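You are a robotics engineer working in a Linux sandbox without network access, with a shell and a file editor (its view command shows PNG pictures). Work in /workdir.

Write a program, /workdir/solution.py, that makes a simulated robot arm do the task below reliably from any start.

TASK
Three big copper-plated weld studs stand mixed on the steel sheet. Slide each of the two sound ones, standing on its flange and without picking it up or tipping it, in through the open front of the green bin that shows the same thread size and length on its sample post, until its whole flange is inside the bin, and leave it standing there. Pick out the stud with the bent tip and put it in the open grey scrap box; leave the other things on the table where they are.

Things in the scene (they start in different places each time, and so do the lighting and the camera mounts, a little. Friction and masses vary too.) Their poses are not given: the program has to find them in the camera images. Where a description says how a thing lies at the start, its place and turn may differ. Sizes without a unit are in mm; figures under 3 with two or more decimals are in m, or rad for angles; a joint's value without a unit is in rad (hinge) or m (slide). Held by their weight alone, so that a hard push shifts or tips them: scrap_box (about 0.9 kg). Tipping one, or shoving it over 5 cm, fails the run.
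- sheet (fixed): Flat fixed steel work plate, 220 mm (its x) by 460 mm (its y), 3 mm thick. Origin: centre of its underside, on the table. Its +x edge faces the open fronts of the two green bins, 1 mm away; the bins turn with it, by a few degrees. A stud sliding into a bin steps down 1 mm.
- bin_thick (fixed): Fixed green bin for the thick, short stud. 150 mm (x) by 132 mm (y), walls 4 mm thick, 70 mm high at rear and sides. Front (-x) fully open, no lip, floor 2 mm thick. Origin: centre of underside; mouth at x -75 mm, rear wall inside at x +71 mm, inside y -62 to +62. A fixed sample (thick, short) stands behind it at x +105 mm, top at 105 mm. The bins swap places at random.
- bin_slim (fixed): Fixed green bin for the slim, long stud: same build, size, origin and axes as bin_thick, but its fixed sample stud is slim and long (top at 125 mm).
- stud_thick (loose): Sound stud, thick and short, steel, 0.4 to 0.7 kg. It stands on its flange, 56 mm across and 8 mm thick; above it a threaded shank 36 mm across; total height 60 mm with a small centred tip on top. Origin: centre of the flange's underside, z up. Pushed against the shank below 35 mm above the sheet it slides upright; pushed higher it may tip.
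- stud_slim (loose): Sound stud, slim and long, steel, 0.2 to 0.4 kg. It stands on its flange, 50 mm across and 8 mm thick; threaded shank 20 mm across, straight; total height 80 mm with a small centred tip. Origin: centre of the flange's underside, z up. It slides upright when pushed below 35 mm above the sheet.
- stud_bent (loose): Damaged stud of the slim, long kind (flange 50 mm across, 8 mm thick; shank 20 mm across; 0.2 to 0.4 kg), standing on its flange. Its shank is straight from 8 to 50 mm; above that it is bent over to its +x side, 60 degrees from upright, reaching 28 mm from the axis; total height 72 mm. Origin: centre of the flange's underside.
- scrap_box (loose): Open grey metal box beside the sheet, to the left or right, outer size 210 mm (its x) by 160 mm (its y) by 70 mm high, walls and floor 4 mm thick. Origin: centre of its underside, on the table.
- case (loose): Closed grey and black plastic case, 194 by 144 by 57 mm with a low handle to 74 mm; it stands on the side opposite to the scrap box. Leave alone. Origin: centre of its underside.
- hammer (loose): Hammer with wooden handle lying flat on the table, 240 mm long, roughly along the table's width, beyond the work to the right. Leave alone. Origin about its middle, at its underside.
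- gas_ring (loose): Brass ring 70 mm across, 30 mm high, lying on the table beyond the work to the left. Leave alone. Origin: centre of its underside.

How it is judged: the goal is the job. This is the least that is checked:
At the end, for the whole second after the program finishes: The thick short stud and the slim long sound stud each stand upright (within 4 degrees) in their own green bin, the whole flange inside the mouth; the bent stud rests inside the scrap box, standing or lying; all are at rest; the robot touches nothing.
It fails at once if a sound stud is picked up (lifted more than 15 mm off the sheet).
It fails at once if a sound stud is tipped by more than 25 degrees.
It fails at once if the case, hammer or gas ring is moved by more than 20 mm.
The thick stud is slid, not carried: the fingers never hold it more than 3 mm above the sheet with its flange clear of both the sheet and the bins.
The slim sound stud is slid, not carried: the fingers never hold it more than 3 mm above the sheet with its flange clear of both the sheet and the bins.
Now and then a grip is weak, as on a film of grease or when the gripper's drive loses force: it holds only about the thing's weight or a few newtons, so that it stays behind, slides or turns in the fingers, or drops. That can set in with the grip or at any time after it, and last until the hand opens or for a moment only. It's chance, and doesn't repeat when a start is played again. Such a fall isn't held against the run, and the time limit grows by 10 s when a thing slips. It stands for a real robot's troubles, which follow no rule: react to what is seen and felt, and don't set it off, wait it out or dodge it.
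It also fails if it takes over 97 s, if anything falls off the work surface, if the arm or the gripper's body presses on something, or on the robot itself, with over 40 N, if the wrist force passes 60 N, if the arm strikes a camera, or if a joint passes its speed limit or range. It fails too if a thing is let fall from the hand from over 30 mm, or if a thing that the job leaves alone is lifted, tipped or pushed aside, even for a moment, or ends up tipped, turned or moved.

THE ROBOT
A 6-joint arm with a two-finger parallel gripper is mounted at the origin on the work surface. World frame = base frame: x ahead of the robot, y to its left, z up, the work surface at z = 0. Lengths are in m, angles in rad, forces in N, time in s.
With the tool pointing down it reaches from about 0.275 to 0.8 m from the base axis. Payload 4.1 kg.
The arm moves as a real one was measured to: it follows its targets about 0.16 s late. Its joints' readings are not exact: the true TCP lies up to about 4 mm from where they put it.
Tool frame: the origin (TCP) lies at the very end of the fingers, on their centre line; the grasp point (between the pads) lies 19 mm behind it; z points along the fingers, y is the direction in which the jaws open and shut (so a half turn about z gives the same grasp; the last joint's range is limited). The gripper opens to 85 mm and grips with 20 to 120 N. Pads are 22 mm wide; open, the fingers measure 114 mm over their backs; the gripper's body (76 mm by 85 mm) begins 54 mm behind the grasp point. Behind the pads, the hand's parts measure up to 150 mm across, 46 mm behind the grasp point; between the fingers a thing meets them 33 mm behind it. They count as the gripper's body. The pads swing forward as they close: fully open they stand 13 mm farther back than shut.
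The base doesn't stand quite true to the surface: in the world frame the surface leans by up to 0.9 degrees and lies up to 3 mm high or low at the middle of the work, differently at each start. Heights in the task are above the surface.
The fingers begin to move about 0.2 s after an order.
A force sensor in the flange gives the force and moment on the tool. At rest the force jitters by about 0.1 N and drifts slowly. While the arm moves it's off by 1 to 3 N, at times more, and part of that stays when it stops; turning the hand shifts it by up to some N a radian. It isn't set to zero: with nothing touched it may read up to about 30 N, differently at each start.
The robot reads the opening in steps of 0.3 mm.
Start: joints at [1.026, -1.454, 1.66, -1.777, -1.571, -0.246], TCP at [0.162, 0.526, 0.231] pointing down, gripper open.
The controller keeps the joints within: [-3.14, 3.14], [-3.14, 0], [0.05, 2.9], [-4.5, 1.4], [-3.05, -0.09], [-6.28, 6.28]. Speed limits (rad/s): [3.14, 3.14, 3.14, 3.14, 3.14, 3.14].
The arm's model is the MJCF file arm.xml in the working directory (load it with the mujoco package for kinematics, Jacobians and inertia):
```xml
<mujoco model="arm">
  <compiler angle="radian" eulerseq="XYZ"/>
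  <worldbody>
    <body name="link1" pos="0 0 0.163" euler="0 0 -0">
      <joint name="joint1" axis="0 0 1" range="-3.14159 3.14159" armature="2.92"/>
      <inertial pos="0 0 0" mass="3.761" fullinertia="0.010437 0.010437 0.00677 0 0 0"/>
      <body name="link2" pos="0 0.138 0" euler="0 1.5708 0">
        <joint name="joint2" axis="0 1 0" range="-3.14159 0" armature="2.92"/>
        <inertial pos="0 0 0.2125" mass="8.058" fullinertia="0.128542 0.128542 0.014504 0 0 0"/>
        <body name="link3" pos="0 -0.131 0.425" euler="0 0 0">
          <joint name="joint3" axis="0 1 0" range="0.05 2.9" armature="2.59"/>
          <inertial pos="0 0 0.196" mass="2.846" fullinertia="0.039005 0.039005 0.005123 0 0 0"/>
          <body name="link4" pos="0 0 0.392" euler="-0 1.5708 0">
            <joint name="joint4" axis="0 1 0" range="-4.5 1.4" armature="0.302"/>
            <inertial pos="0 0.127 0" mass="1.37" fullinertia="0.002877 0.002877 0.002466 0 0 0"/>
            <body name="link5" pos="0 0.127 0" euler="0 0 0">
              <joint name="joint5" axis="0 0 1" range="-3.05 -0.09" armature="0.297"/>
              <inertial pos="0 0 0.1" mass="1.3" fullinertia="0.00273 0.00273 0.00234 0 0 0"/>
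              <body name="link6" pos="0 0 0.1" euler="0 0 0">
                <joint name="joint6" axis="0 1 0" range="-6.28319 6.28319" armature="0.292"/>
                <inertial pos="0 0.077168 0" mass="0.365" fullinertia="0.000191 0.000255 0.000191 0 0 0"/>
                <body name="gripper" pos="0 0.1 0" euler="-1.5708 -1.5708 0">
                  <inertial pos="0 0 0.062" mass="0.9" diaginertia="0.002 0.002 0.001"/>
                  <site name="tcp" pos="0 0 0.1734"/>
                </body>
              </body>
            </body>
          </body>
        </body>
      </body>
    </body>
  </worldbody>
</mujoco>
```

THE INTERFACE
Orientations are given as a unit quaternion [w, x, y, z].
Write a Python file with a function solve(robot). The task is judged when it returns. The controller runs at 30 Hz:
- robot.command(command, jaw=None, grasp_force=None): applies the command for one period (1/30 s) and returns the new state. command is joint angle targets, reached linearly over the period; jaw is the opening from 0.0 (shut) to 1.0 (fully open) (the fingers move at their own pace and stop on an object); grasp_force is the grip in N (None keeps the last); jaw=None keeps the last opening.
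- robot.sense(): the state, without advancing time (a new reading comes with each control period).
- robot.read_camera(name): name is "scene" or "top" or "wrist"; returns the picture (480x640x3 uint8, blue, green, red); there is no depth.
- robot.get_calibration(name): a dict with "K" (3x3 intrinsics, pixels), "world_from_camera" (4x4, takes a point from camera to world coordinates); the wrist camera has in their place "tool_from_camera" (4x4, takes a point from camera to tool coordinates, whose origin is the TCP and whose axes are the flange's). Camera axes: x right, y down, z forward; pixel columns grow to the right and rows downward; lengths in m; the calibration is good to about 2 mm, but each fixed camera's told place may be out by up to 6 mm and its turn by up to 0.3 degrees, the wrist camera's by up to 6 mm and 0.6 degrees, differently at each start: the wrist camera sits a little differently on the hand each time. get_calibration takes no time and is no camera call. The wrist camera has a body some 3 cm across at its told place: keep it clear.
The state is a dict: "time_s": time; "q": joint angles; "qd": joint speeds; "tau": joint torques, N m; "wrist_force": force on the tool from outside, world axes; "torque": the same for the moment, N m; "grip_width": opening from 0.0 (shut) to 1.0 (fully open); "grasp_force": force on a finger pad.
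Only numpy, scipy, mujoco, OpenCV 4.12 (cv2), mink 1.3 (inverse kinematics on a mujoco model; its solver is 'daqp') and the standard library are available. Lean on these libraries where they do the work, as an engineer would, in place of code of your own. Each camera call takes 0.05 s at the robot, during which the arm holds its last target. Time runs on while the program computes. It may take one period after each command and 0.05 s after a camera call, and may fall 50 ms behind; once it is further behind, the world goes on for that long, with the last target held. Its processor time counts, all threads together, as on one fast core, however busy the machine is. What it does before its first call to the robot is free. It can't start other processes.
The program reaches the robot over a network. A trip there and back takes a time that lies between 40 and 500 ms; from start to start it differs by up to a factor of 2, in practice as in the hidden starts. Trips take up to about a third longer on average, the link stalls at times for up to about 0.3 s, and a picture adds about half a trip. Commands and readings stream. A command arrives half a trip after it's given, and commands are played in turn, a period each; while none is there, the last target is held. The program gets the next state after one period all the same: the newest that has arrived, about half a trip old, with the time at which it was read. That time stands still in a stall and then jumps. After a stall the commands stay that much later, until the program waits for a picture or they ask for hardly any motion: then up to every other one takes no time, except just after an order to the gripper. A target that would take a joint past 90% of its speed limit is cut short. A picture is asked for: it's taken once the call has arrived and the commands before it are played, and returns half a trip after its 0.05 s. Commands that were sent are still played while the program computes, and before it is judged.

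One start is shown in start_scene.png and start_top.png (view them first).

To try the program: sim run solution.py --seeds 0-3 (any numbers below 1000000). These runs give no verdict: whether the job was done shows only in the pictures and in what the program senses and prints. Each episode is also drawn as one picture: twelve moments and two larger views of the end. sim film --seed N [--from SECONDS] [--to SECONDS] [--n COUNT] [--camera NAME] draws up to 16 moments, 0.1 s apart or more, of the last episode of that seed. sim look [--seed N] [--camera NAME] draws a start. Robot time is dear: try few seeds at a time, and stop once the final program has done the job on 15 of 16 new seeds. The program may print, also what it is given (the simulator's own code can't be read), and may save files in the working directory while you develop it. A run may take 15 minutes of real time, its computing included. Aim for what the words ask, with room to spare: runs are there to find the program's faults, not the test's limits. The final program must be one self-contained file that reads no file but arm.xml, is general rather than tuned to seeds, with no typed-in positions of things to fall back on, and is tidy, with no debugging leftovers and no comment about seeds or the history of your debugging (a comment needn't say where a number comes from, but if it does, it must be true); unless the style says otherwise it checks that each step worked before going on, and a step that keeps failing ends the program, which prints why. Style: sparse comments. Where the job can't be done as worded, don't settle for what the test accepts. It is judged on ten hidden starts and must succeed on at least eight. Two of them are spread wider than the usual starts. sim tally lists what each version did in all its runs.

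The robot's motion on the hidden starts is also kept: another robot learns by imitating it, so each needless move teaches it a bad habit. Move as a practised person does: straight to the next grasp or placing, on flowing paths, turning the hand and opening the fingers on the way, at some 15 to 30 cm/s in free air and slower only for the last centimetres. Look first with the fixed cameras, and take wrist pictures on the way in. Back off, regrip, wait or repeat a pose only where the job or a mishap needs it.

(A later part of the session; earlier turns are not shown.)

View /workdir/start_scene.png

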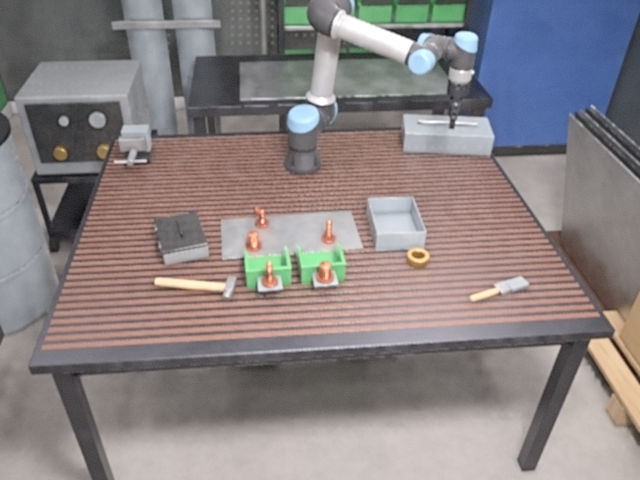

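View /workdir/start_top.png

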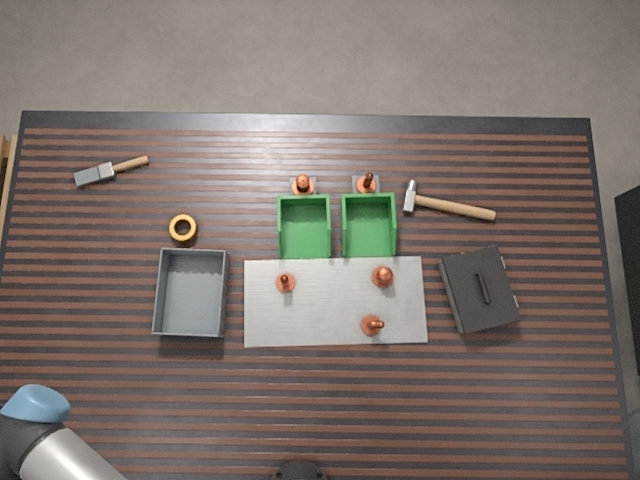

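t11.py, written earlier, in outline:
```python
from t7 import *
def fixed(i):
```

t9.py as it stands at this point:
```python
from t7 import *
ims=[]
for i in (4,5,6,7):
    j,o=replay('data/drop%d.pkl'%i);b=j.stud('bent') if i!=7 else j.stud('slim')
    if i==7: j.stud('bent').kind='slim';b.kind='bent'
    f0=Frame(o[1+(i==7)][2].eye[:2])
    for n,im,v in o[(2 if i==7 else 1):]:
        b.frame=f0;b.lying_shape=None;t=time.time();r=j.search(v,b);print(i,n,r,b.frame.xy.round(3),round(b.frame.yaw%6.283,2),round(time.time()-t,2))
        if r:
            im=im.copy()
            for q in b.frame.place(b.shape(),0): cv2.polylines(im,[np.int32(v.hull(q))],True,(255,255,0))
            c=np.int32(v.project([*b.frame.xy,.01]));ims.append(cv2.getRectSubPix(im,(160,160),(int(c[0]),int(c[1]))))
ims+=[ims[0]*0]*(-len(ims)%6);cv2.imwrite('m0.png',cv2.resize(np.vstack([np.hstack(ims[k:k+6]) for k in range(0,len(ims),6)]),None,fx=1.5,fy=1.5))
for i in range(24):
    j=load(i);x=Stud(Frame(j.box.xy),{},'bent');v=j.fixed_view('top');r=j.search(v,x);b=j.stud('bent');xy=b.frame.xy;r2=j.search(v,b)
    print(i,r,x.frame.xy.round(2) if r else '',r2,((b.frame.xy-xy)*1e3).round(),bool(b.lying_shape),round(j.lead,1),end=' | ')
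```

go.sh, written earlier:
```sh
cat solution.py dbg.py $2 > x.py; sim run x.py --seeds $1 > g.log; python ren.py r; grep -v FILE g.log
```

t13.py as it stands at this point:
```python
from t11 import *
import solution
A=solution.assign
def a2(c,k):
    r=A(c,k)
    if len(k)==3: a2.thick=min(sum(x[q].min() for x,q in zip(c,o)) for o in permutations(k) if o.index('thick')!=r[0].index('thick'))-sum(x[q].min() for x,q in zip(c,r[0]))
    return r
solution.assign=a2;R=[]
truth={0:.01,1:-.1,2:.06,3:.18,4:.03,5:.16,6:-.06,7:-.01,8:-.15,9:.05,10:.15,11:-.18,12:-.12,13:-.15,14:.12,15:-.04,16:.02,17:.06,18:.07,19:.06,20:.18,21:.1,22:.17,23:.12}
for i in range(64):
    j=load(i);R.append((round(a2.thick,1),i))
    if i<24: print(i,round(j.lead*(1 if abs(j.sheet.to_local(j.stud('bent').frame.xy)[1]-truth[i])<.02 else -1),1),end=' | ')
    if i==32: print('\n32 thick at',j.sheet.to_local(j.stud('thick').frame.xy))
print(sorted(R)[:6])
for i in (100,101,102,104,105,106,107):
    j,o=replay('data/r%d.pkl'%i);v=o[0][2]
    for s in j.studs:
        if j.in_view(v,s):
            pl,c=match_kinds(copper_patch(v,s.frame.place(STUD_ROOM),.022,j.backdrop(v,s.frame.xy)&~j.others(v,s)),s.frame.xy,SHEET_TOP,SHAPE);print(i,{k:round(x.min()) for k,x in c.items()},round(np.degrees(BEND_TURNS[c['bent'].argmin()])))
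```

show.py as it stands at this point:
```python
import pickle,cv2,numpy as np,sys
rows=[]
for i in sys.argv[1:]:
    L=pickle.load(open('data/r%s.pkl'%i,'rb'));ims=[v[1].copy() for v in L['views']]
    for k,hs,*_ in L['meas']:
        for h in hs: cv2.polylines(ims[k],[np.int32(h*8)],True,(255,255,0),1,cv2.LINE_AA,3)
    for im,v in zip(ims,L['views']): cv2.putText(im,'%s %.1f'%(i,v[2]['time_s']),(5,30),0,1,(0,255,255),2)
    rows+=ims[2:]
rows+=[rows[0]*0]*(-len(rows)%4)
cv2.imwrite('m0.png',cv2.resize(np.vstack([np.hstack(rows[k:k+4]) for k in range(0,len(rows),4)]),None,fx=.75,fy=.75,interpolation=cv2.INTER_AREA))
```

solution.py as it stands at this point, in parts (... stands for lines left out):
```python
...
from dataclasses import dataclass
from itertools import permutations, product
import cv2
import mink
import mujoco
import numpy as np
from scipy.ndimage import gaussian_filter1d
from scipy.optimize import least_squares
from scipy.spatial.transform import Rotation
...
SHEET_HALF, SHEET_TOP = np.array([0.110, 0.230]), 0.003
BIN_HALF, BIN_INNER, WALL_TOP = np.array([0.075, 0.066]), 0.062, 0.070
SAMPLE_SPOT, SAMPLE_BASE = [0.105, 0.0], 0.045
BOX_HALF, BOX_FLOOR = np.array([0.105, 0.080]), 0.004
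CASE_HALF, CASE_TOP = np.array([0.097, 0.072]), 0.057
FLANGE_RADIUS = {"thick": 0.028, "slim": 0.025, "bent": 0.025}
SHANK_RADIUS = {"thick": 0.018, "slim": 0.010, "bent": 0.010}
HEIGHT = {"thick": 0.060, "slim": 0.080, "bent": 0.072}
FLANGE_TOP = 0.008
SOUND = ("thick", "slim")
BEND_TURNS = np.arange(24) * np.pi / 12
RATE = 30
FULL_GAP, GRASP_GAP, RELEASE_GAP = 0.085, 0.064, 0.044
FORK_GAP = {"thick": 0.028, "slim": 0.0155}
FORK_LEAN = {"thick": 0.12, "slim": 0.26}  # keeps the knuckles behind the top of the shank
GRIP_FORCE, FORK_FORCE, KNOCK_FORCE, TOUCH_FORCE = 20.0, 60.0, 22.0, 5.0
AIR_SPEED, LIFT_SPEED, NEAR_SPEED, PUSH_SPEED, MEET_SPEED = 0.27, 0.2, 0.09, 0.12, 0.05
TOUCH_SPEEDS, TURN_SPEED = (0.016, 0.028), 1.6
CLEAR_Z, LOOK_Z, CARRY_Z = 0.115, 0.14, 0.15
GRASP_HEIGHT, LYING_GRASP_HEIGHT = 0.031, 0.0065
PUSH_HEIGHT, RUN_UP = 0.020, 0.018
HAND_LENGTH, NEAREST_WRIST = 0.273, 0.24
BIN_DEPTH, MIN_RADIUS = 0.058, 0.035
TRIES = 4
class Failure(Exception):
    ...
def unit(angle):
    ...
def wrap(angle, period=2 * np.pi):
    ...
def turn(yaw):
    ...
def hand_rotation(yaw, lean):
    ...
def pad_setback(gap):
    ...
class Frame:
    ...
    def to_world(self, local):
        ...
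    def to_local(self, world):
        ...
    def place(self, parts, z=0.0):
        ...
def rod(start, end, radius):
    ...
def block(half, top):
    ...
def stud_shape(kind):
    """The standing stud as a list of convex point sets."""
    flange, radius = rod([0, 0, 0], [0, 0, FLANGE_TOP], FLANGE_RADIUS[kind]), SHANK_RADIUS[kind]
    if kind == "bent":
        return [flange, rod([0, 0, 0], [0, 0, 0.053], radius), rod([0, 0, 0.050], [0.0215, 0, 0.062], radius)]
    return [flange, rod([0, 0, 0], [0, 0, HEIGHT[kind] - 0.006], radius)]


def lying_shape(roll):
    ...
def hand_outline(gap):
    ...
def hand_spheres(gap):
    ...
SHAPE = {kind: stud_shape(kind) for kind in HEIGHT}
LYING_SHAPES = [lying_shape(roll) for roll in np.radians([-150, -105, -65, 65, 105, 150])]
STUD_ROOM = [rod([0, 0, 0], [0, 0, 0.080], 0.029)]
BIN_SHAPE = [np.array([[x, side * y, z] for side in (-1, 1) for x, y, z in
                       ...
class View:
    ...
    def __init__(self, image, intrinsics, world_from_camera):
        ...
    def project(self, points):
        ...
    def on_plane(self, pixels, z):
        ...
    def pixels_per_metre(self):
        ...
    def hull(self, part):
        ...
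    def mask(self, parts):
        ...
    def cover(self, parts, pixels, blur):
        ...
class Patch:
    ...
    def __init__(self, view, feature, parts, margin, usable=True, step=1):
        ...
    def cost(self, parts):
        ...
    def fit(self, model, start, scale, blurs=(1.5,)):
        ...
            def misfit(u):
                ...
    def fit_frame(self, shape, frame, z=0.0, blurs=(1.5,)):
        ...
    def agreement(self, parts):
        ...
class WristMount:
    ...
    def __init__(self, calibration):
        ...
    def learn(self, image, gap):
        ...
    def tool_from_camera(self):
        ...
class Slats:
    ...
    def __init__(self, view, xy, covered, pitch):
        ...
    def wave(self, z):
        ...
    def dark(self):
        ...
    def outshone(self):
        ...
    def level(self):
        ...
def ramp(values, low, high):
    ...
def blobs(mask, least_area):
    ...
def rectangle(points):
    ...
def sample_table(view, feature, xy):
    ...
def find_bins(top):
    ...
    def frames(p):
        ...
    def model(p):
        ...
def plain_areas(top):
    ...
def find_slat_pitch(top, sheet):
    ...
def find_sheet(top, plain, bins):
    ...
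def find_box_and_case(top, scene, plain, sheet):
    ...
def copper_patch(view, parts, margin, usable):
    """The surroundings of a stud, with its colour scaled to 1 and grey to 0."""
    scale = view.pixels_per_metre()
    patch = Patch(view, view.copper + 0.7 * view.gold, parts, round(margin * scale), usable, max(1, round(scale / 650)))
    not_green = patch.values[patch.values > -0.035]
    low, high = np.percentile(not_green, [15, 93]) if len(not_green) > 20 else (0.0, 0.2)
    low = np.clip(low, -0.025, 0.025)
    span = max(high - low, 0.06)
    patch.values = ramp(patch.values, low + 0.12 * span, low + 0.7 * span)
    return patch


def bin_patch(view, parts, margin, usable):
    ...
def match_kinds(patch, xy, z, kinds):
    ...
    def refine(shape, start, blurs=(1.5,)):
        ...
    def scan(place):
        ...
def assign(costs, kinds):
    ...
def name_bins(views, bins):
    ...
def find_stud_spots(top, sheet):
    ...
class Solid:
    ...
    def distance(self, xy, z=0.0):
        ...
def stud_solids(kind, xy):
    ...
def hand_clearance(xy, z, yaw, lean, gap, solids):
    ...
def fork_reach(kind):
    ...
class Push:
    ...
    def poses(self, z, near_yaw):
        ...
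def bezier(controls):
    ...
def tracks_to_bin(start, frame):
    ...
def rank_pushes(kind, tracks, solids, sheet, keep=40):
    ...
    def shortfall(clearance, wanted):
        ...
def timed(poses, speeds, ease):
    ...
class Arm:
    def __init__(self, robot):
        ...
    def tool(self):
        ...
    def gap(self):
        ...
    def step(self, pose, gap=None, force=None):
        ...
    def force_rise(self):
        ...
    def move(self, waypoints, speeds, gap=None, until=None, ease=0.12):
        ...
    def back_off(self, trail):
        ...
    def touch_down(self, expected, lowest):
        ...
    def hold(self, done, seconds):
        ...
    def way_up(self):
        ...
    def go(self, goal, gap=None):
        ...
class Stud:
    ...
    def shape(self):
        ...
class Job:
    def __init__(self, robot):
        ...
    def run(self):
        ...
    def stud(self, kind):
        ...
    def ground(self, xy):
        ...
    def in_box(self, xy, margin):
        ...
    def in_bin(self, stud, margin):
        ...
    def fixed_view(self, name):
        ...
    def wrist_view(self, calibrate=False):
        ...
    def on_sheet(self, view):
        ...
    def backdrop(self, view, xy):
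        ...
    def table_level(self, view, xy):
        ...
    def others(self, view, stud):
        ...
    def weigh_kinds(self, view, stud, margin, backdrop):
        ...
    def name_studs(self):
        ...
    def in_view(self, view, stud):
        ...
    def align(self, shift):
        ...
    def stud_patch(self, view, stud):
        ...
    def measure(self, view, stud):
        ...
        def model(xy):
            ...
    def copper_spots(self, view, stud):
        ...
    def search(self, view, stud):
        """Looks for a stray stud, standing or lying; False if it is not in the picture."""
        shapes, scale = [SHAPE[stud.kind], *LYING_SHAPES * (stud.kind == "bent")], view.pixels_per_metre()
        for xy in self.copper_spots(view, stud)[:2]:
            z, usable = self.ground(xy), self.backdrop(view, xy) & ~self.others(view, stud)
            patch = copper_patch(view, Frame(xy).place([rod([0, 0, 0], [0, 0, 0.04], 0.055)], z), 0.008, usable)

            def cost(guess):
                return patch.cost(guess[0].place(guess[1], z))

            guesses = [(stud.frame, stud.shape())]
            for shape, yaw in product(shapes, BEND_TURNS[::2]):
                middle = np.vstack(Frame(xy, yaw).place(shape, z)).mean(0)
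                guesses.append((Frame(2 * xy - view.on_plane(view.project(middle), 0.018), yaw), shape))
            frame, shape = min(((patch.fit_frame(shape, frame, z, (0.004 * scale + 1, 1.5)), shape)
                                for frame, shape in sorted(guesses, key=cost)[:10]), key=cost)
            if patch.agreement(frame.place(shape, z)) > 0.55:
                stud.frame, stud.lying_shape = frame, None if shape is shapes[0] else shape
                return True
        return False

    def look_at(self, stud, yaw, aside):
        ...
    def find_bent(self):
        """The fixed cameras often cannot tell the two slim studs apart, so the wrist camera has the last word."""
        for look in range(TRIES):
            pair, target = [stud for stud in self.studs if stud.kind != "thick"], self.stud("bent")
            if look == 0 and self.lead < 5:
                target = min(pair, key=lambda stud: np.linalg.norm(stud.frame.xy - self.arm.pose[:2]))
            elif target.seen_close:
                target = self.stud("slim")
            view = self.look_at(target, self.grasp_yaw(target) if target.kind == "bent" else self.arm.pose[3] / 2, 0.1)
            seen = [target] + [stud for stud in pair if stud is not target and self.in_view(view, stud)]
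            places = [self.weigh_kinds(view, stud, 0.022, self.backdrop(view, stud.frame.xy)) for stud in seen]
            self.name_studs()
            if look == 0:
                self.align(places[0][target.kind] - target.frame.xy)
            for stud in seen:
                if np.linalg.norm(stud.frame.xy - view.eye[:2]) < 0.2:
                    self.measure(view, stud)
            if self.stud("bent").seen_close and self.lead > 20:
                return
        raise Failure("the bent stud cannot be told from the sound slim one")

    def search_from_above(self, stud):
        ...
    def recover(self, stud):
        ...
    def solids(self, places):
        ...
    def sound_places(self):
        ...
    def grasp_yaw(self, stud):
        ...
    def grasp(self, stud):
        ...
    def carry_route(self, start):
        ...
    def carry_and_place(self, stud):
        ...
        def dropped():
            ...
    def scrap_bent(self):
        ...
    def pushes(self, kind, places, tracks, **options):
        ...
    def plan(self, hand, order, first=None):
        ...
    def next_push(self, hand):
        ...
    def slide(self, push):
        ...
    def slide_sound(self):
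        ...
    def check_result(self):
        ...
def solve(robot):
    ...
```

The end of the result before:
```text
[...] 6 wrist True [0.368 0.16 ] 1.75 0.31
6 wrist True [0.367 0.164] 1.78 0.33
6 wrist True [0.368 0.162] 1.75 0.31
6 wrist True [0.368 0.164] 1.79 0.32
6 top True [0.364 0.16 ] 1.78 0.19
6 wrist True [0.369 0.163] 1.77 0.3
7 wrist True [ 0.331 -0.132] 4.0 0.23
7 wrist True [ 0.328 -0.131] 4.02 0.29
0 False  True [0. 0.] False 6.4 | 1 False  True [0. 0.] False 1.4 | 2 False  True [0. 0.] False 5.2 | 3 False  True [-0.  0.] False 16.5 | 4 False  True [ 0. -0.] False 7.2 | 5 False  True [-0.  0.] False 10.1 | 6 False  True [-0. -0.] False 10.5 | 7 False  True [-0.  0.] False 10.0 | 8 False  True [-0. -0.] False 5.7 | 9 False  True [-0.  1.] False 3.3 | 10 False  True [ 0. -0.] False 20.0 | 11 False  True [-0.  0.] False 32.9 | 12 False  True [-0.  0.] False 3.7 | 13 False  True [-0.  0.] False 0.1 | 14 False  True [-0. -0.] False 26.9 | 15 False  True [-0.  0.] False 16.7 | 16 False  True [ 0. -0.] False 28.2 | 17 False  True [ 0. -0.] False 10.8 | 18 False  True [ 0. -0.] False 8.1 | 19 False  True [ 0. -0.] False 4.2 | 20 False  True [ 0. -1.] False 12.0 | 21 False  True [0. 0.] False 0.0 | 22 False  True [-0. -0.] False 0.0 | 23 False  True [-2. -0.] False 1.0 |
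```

```bash
cd /workdir; cat > t14.py <<'E'
from t11 import *
rows=[]
for i in (104,101,100):
    j,o=replay('data/r%d.pkl'%i);n,im,v=o[0];row=[]
    for s in [s for s in j.studs if s.kind!='thick']:
        p=copper_patch(v,s.frame.place(STUD_ROOM),.022,j.backdrop(v,s.frame.xy)&~j.others(v,s));m=im*0+np.uint8([80,0,0])
        for dx,dy in product((0,1),(0,1)): m[np.minimum(p.pixels[:,1].astype(int)+dy,479),np.minimum(p.pixels[:,0].astype(int)+dx,639)]=(p.values*255)[:,None]
        c=v.project([*s.frame.xy,.04]);row+=[cv2.resize(cv2.getRectSubPix(x,(190,160),(c[0],c[1])),None,fx=2.3,fy=2.3) for x in(im,m)]
    rows.append(np.hstack(row))
cv2.imwrite('m1.png',np.vstack(rows))
j,o=replay('data/drop6.pkl');v=o[1][2]
for xy in ((.703,.285),(.369,.16)):
    m=v.mask(Frame(np.array(xy)).place([rod([0,0,0],[0,0,.03],.03)]))&(v.gold>.11);print(xy,np.percentile(v.red[m]/v.yellow[m],[10,50,90]))
E
python t14.py
```

View /workdir/m1.png

```text
(0.703, 0.285) [0.05882353 0.27777779 0.69999999]
(0.369, 0.16) [0.71428573 0.82608694 0.9375    ]
```

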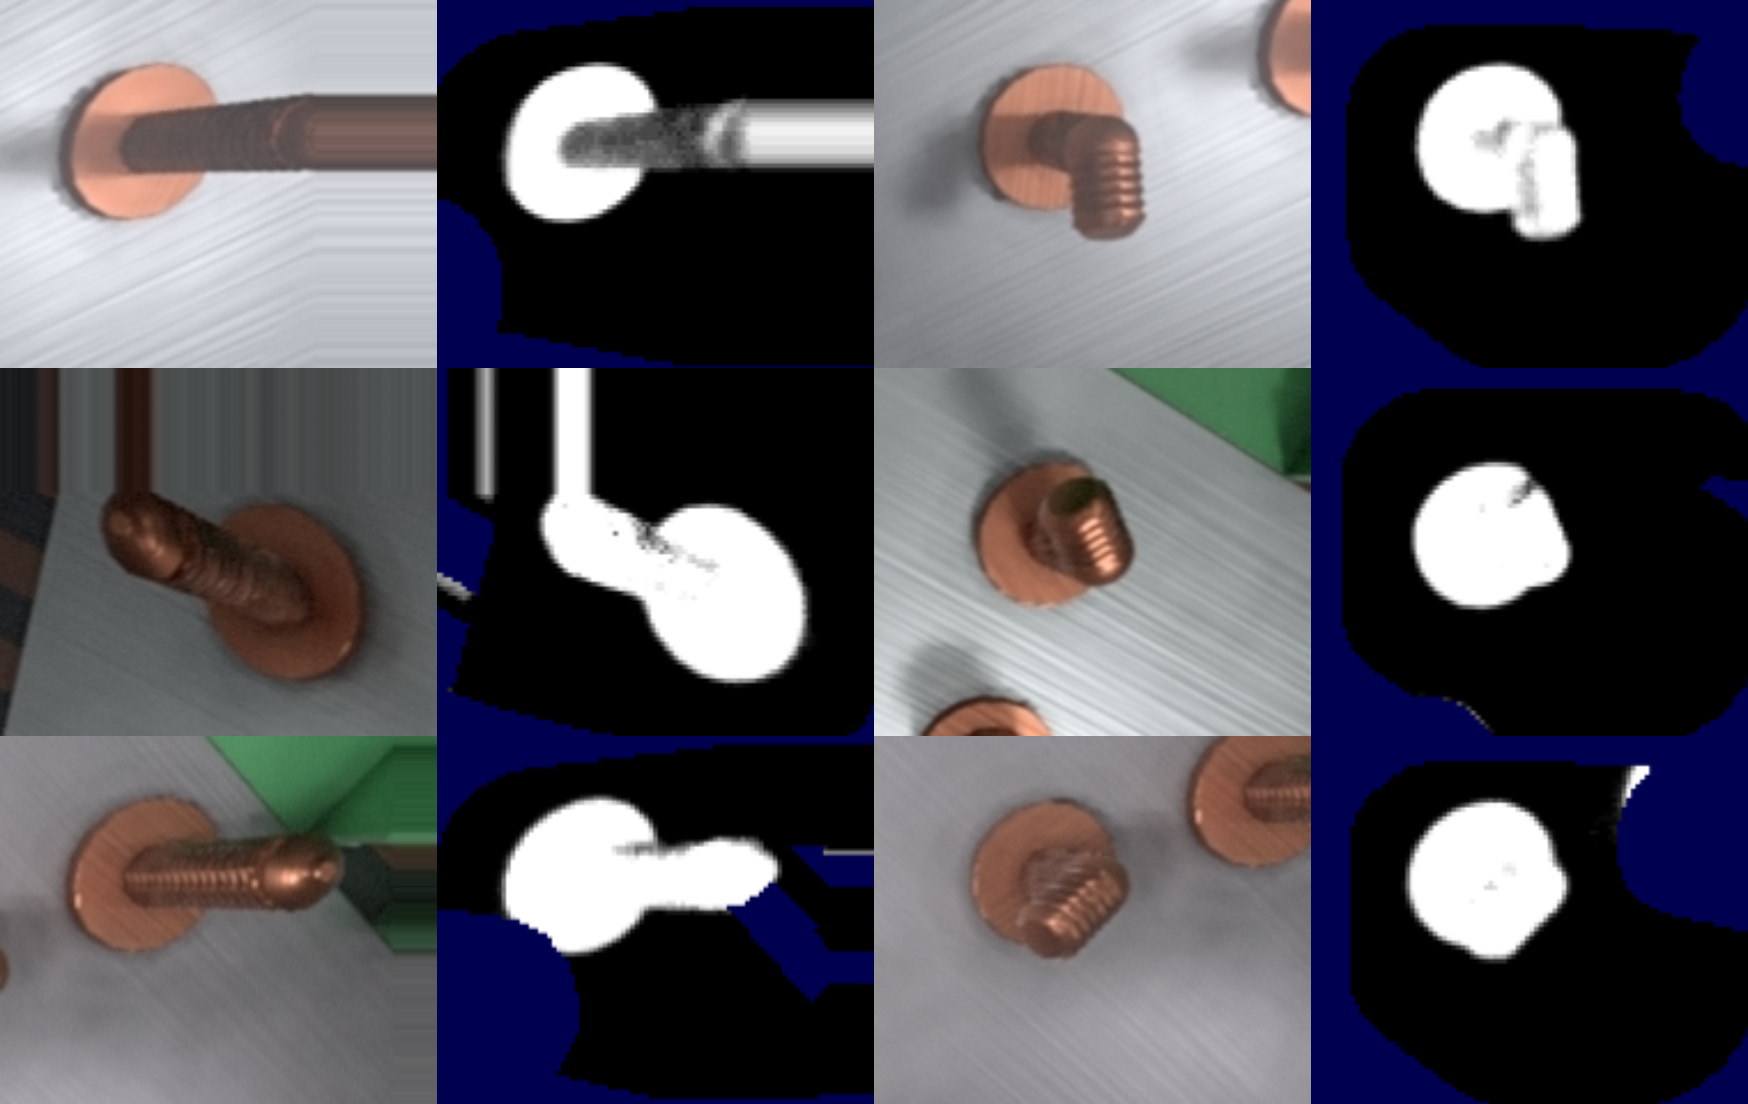

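```bash
cd /workdir; python - <<'E'
s=open('solution.py').read()
def rep(a,b):
    global s
    assert s.count(a)==1,(s.count(a),a);s=s.replace(a,b)
rep('''    patch.values = ramp(patch.values, low + 0.12 * span, low + 0.7 * span)
''','''    light = view.light[tuple(patch.pixels.astype(int).T[::-1])] + 1
    backlit = np.clip(0.85 * np.median(np.r_[1, light]) / light, 1, 2)
    patch.values = ramp((patch.values - low) * backlit, 0.12 * span, 0.7 * span)
''')
rep('''            if patch.agreement(frame.place(shape, z)) > 0.55:
''','''            inside = view.mask(frame.place(shape, z))
            if patch.agreement(frame.place(shape, z)) > 0.6 and np.median(view.red[inside] - view.yellow[inside] / 2) > 0:
''')
open('solution.py','w').write(s)
E
cat > t15.py <<'E'
from t11 import *
import solution
P=[]
for i in [0,1,2,3,4,5,6,7,18,19,100,101,102,104,105,106,107]:
    j,o=replay('data/r%d.pkl'%i);L=pickle.load(open('data/r%d.pkl'%i,'rb'));k,hs,_,xy,yaw=[m for m in L['meas'] if m[2]=='bent'][0];v=o[k-2][2]
    s=min(j.studs,key=lambda s:np.linalg.norm(s.frame.xy-xy));j.align(xy-s.frame.xy)
    P.append((copper_patch(v,s.frame.place(STUD_ROOM),.022,j.backdrop(v,xy)&~j.others(v,s)),xy,i))
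for top,el,tip in [(.053,.05,(.0215,.062)),(.050,.05,(.0215,.062)),(.050,.048,(.022,.061)),(.048,.048,(.022,.061)),(.052,.052,(.0215,.064)),(.050,.05,(.023,.063)),(.050,.05,(.020,.0615)),(.046,.048,(.022,.061))]:
    solution.SHAPE['bent']=[SHAPE['slim'][0],rod([0,0,0],[0,0,top],.01),rod([0,0,el],[tip[0],0,tip[1]],.01)]
    r=[match_kinds(p,xy,SHEET_TOP,['bent'])[1]['bent'] for p,xy,i in P];print(top,el,tip,round(sum(x.min() for x in r)),[round(np.degrees(BEND_TURNS[x.argmin()])) for x in r])
E
python t15.py
```

```text
0.053 0.05 (0.0215, 0.062) 515 [210, 150, 150, 315, 210, 255, 105, 330, 225, 150, 150, 90, 330, 150, 135, 120, 315]
0.05 0.05 (0.0215, 0.062) 482 [210, 150, 150, 315, 210, 255, 105, 330, 225, 135, 150, 105, 330, 150, 135, 120, 315]
0.05 0.048 (0.022, 0.061) 526 [210, 150, 150, 315, 225, 270, 105, 330, 225, 135, 150, 90, 330, 150, 150, 120, 315]
0.048 0.048 (0.022, 0.061) 543 [210, 150, 150, 315, 210, 270, 105, 330, 225, 135, 150, 120, 330, 150, 150, 120, 315]
0.052 0.052 (0.0215, 0.064) 553 [210, 150, 150, 300, 210, 255, 105, 330, 225, 135, 150, 105, 330, 150, 135, 120, 330]
0.05 0.05 (0.023, 0.063) 656 [210, 150, 150, 315, 210, 255, 105, 330, 225, 135, 150, 105, 330, 150, 135, 120, 315]
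0.05 0.05 (0.02, 0.0615) 439 [210, 150, 150, 300, 210, 255, 105, 330, 225, 150, 150, 105, 330, 150, 135, 120, 315]
0.046 0.048 (0.022, 0.061) 570 [210, 150, 150, 315, 210, 255, 105, 330, 225, 135, 150, 120, 330, 150, 150, 120, 315]
```

```bash
cd /workdir; python - <<'E'
s=open('solution.py').read()
def rep(a,b):
    global s
    assert s.count(a)==1,(s.count(a),a);s=s.replace(a,b)
rep("[0, 0, 0.053], radius), rod([0, 0, 0.050], [0.0215, 0, 0.062]","[0, 0, 0.050], radius), rod([0, 0, 0.050], [0.020, 0, 0.0615]")
rep("self.lead < 5","self.lead < 2.5")
rep("self.arm.pose[3] / 2, 0.1)","self.arm.pose[3] / 2, 0.12)")
open('solution.py','w').write(s)
E
OMP_NUM_THREADS=1 python t9.py | head -15; bash go.sh 32; bash go.sh 103; bash go.sh 107;  bash go.sh 3;  python show.py 32 103 107 3
cat > pl.py <<'E'
import pickle,numpy as np,mujoco,sys,cv2
m=mujoco.MjModel.from_xml_path('arm.xml');d=mujoco.MjData(m);rows=[]
for i in sys.argv[1:]:
    L=pickle.load(open('data/r%s.pkl'%i,'rb'));T=[];X=[];Y=[]
    for p,s in L['steps']:
        if T and s['time_s']<=T[-1]: continue
        d.qpos[:]=s['q'];mujoco.mj_kinematics(m,d);T.append(s['time_s']);X.append(d.site_xpos[0].copy());Y.append(np.arctan2(d.site_xmat[0][3],d.site_xmat[0][0]))
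    T,X=np.array(T),np.array(X);v=np.linalg.norm(np.gradient(X,T,axis=0),axis=1);im=np.full((300,1900,3),255,np.uint8)
    for y,c in((v*800,(0,0,255)),(X[:,2]*1200,(255,0,0)),(150+np.unwrap(Y)*50,(0,160,0))): cv2.polylines(im,[np.int32(np.c_[T*50,290-y])],False,c)
    for t in range(32): cv2.line(im,(t*50,290),(t*50,299),(0,0,0))
    cv2.polylines(im,[np.int32(np.c_[1750-X[:,1]*280,280-X[:,0]*280])],False,(0,0,0));rows.append(im)
cv2.imwrite('m1.png',np.vstack(rows))
E
python pl.py 32 103 107 3
```

View /workdir/m0.png

View /workdir/m1.png

```text
4 wrist False [0.436 0.529] 0.0 0.02
4 top True [0.257 0.323] 1.7 0.17
4 wrist True [0.255 0.317] 4.98 0.27
4 wrist True [0.254 0.316] 4.98 0.29
5 wrist True [0.297 0.066] 2.43 0.31
5 wrist True [0.298 0.066] 2.45 0.29
6 wrist True [0.37 0.16] 1.77 0.6
6 wrist True [0.368 0.161] 1.76 0.32
6 wrist True [0.367 0.165] 1.79 0.32
6 wrist True [0.368 0.162] 1.76 0.29
6 wrist True [0.368 0.165] 1.81 0.3
6 top True [0.364 0.161] 1.78 0.19
6 wrist True [0.368 0.163] 1.77 0.31
7 wrist True [ 0.331 -0.133] 4.03 0.23
7 wrist True [ 0.328 -0.131] 4.03 0.3
seed 32: ran (23.91 s, 0.65 s of it while the program computed)
  peaks (forces smoothed over 0.04 s; joint_speed as a share of its limit): {'wrist_N': 20.49, 'joint_speed': 0.53}
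  printed:
    0.00 named [('thick', [502.0, 296.0]), ('bent', [495.0, 51.0]), ('slim', [467.0, -54.0])] lead 16.3 bend 330
    3.32 named [('thick', [502.0, 295.0]), ('bent', [495.0, 51.0]), ('slim', [467.0, -55.0])] lead 51.2 bend 330
    3.32 measure bent True shift [-0.  0.] agree 0.95 bin 
    5.50 grasp True 19.2 top_err [ 3.3 -7.4]
    9.87 touch True 35.8
    9.87 placed True
    11.97 measure slim True shift [-2.2  3.2] agree 0.94 bin [-171.  -88.]
    15.47 measure slim True shift [0.1 0.7] agree 0.95 bin [-17.   1.]
    17.82 measure thick True shift [-4.3  0.2] agree 0.94 bin [-148.   84.]
    21.22 measure thick True shift [0.4 1. ] agree 0.94 bin [-17.   1.]
    22.45 measure thick True shift [0.4 1.1] agree 0.94 bin [-16.   2.]
    done: both sound studs stand in their bins and the bent one is in the scrap box
seed 32 drawn, picture: /workdir/pics/film_100_32.png
1 run
seed 103: ran (32.26 s, 0.88 s of it while the program computed)
  peaks (forces smoothed over 0.04 s; joint_speed as a share of its limit): {'wrist_N': 31.88, 'joint_speed': 0.6}
  printed:
    0.00 named [('thick', [465.0, -80.0]), ('slim', [445.0, 1.0]), ('bent', [455.0, 134.0])] lead 16.4 bend 315
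    3.08 named [('thick', [465.0, -81.0]), ('slim', [446.0, 1.0]), ('bent', [456.0, 135.0])] lead 89.8 bend 240
    3.08 measure bent True shift [-0.  0.] agree 0.92 bin 
    6.01 grasp True 18.9 top_err [ 3.6 -5.7]
    10.21 touch True 35.6
    10.21 placed True
    13.48 measure slim True shift [-4.9 -1.9] agree 0.97 bin [-190.   88.]
    15.75 measure slim True shift [ 0.3 -0.5] agree 0.97 bin [-230.   66.]
    19.59 measure thick True shift [-4.1  1.9] agree 0.96 bin [-175. -148.]
    23.57 measure thick True shift [-0.2  0.9] agree 0.93 bin [-17.   1.]
    25.60 measure slim True shift [1.7 1.8] agree 0.97 bin [-228.   68.]
    29.45 measure slim True shift [-0.3  0.9] agree 0.92 bin [-17.   1.]
    30.76 measure slim True shift [0.4 0.1] agree 0.95 bin [-17.   1.]
    done: both sound studs stand in their bins and the bent one is in the scrap box
seed 103 drawn, picture: /workdir/pics/film_101_103.png
1 run
seed 107: ran (23.75 s, 0.53 s of it while the program computed)
  peaks (forces smoothed over 0.04 s; joint_speed as a share of its limit): {'wrist_N': 25.28, 'joint_speed': 0.45}
  printed:
    0.00 named [('thick', [492.0, -148.0]), ('bent', [471.0, -31.0]), ('slim', [461.0, 122.0])] lead 21.6 bend 330
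    3.58 named [('thick', [493.0, -149.0]), ('bent', [470.0, -31.0]), ('slim', [461.0, 122.0])] lead 164.2 bend 330
    3.58 measure bent True shift [-0. -0.] agree 0.93 bin 
    3.58 measure slim True shift [-2.3  0.6] agree 0.94 bin [-155.   70.]
    5.74 grasp True 20.2 top_err [7.7 7.7]
    10.21 touch True 38.0
    10.21 placed True
    12.51 measure thick True shift [-4.7  4.4] agree 0.97 bin [-135.  -50.]
    15.59 measure thick True shift [-0.3  1.5] agree 0.94 bin [-17.   2.]
    17.77 measure slim True shift [-0.5  1.2] agree 0.97 bin [-155.   71.]
    21.02 measure slim True shift [-0.1  1. ] agree 0.93 bin [-17.   1.]
    22.27 measure slim True shift [0.7 0.9] agree 0.94 bin [-16.   2.]
    done: both sound studs stand in their bins and the bent one is in the scrap box
seed 107 drawn, picture: /workdir/pics/film_102_107.png
1 run
seed 3: ran (24.25 s, 0.48 s of it while the program computed)
  peaks (forces smoothed over 0.04 s; joint_speed as a share of its limit): {'wrist_N': 24.83, 'joint_speed': 0.47}
  printed:
    0.00 named [('thick', [427.0, -173.0]), ('slim', [446.0, 66.0]), ('bent', [459.0, 188.0])] lead 16.9 bend 300
    3.27 named [('thick', [427.0, -175.0]), ('slim', [446.0, 66.0]), ('bent', [459.0, 188.0])] lead 217.3 bend 315
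    3.27 measure bent True shift [-0. -0.] agree 0.92 bin 
    3.27 measure slim True shift [1.  3.6] agree 0.92 bin [-161.  -19.]
    5.50 grasp True 18.9 top_err [-3.6  5.7]
    9.57 touch True 36.2
    9.57 placed True
    12.38 measure slim True shift [ 5. -2.] agree 0.97 bin [-156.  -21.]
    15.47 measure slim True shift [-0.3  1.7] agree 0.97 bin [-17.   2.]
    17.90 measure thick True shift [4.9 1.1] agree 0.95 bin [-179.  -91.]
    21.50 measure thick True shift [0.4 1.3] agree 0.97 bin [-17.   1.]
    22.76 measure thick True shift [0.3 0.9] agree 0.95 bin [-16.   2.]
    done: both sound studs stand in their bins and the bent one is in the scrap box
seed 3 drawn, picture: /workdir/pics/film_103_3.png
1 run
```

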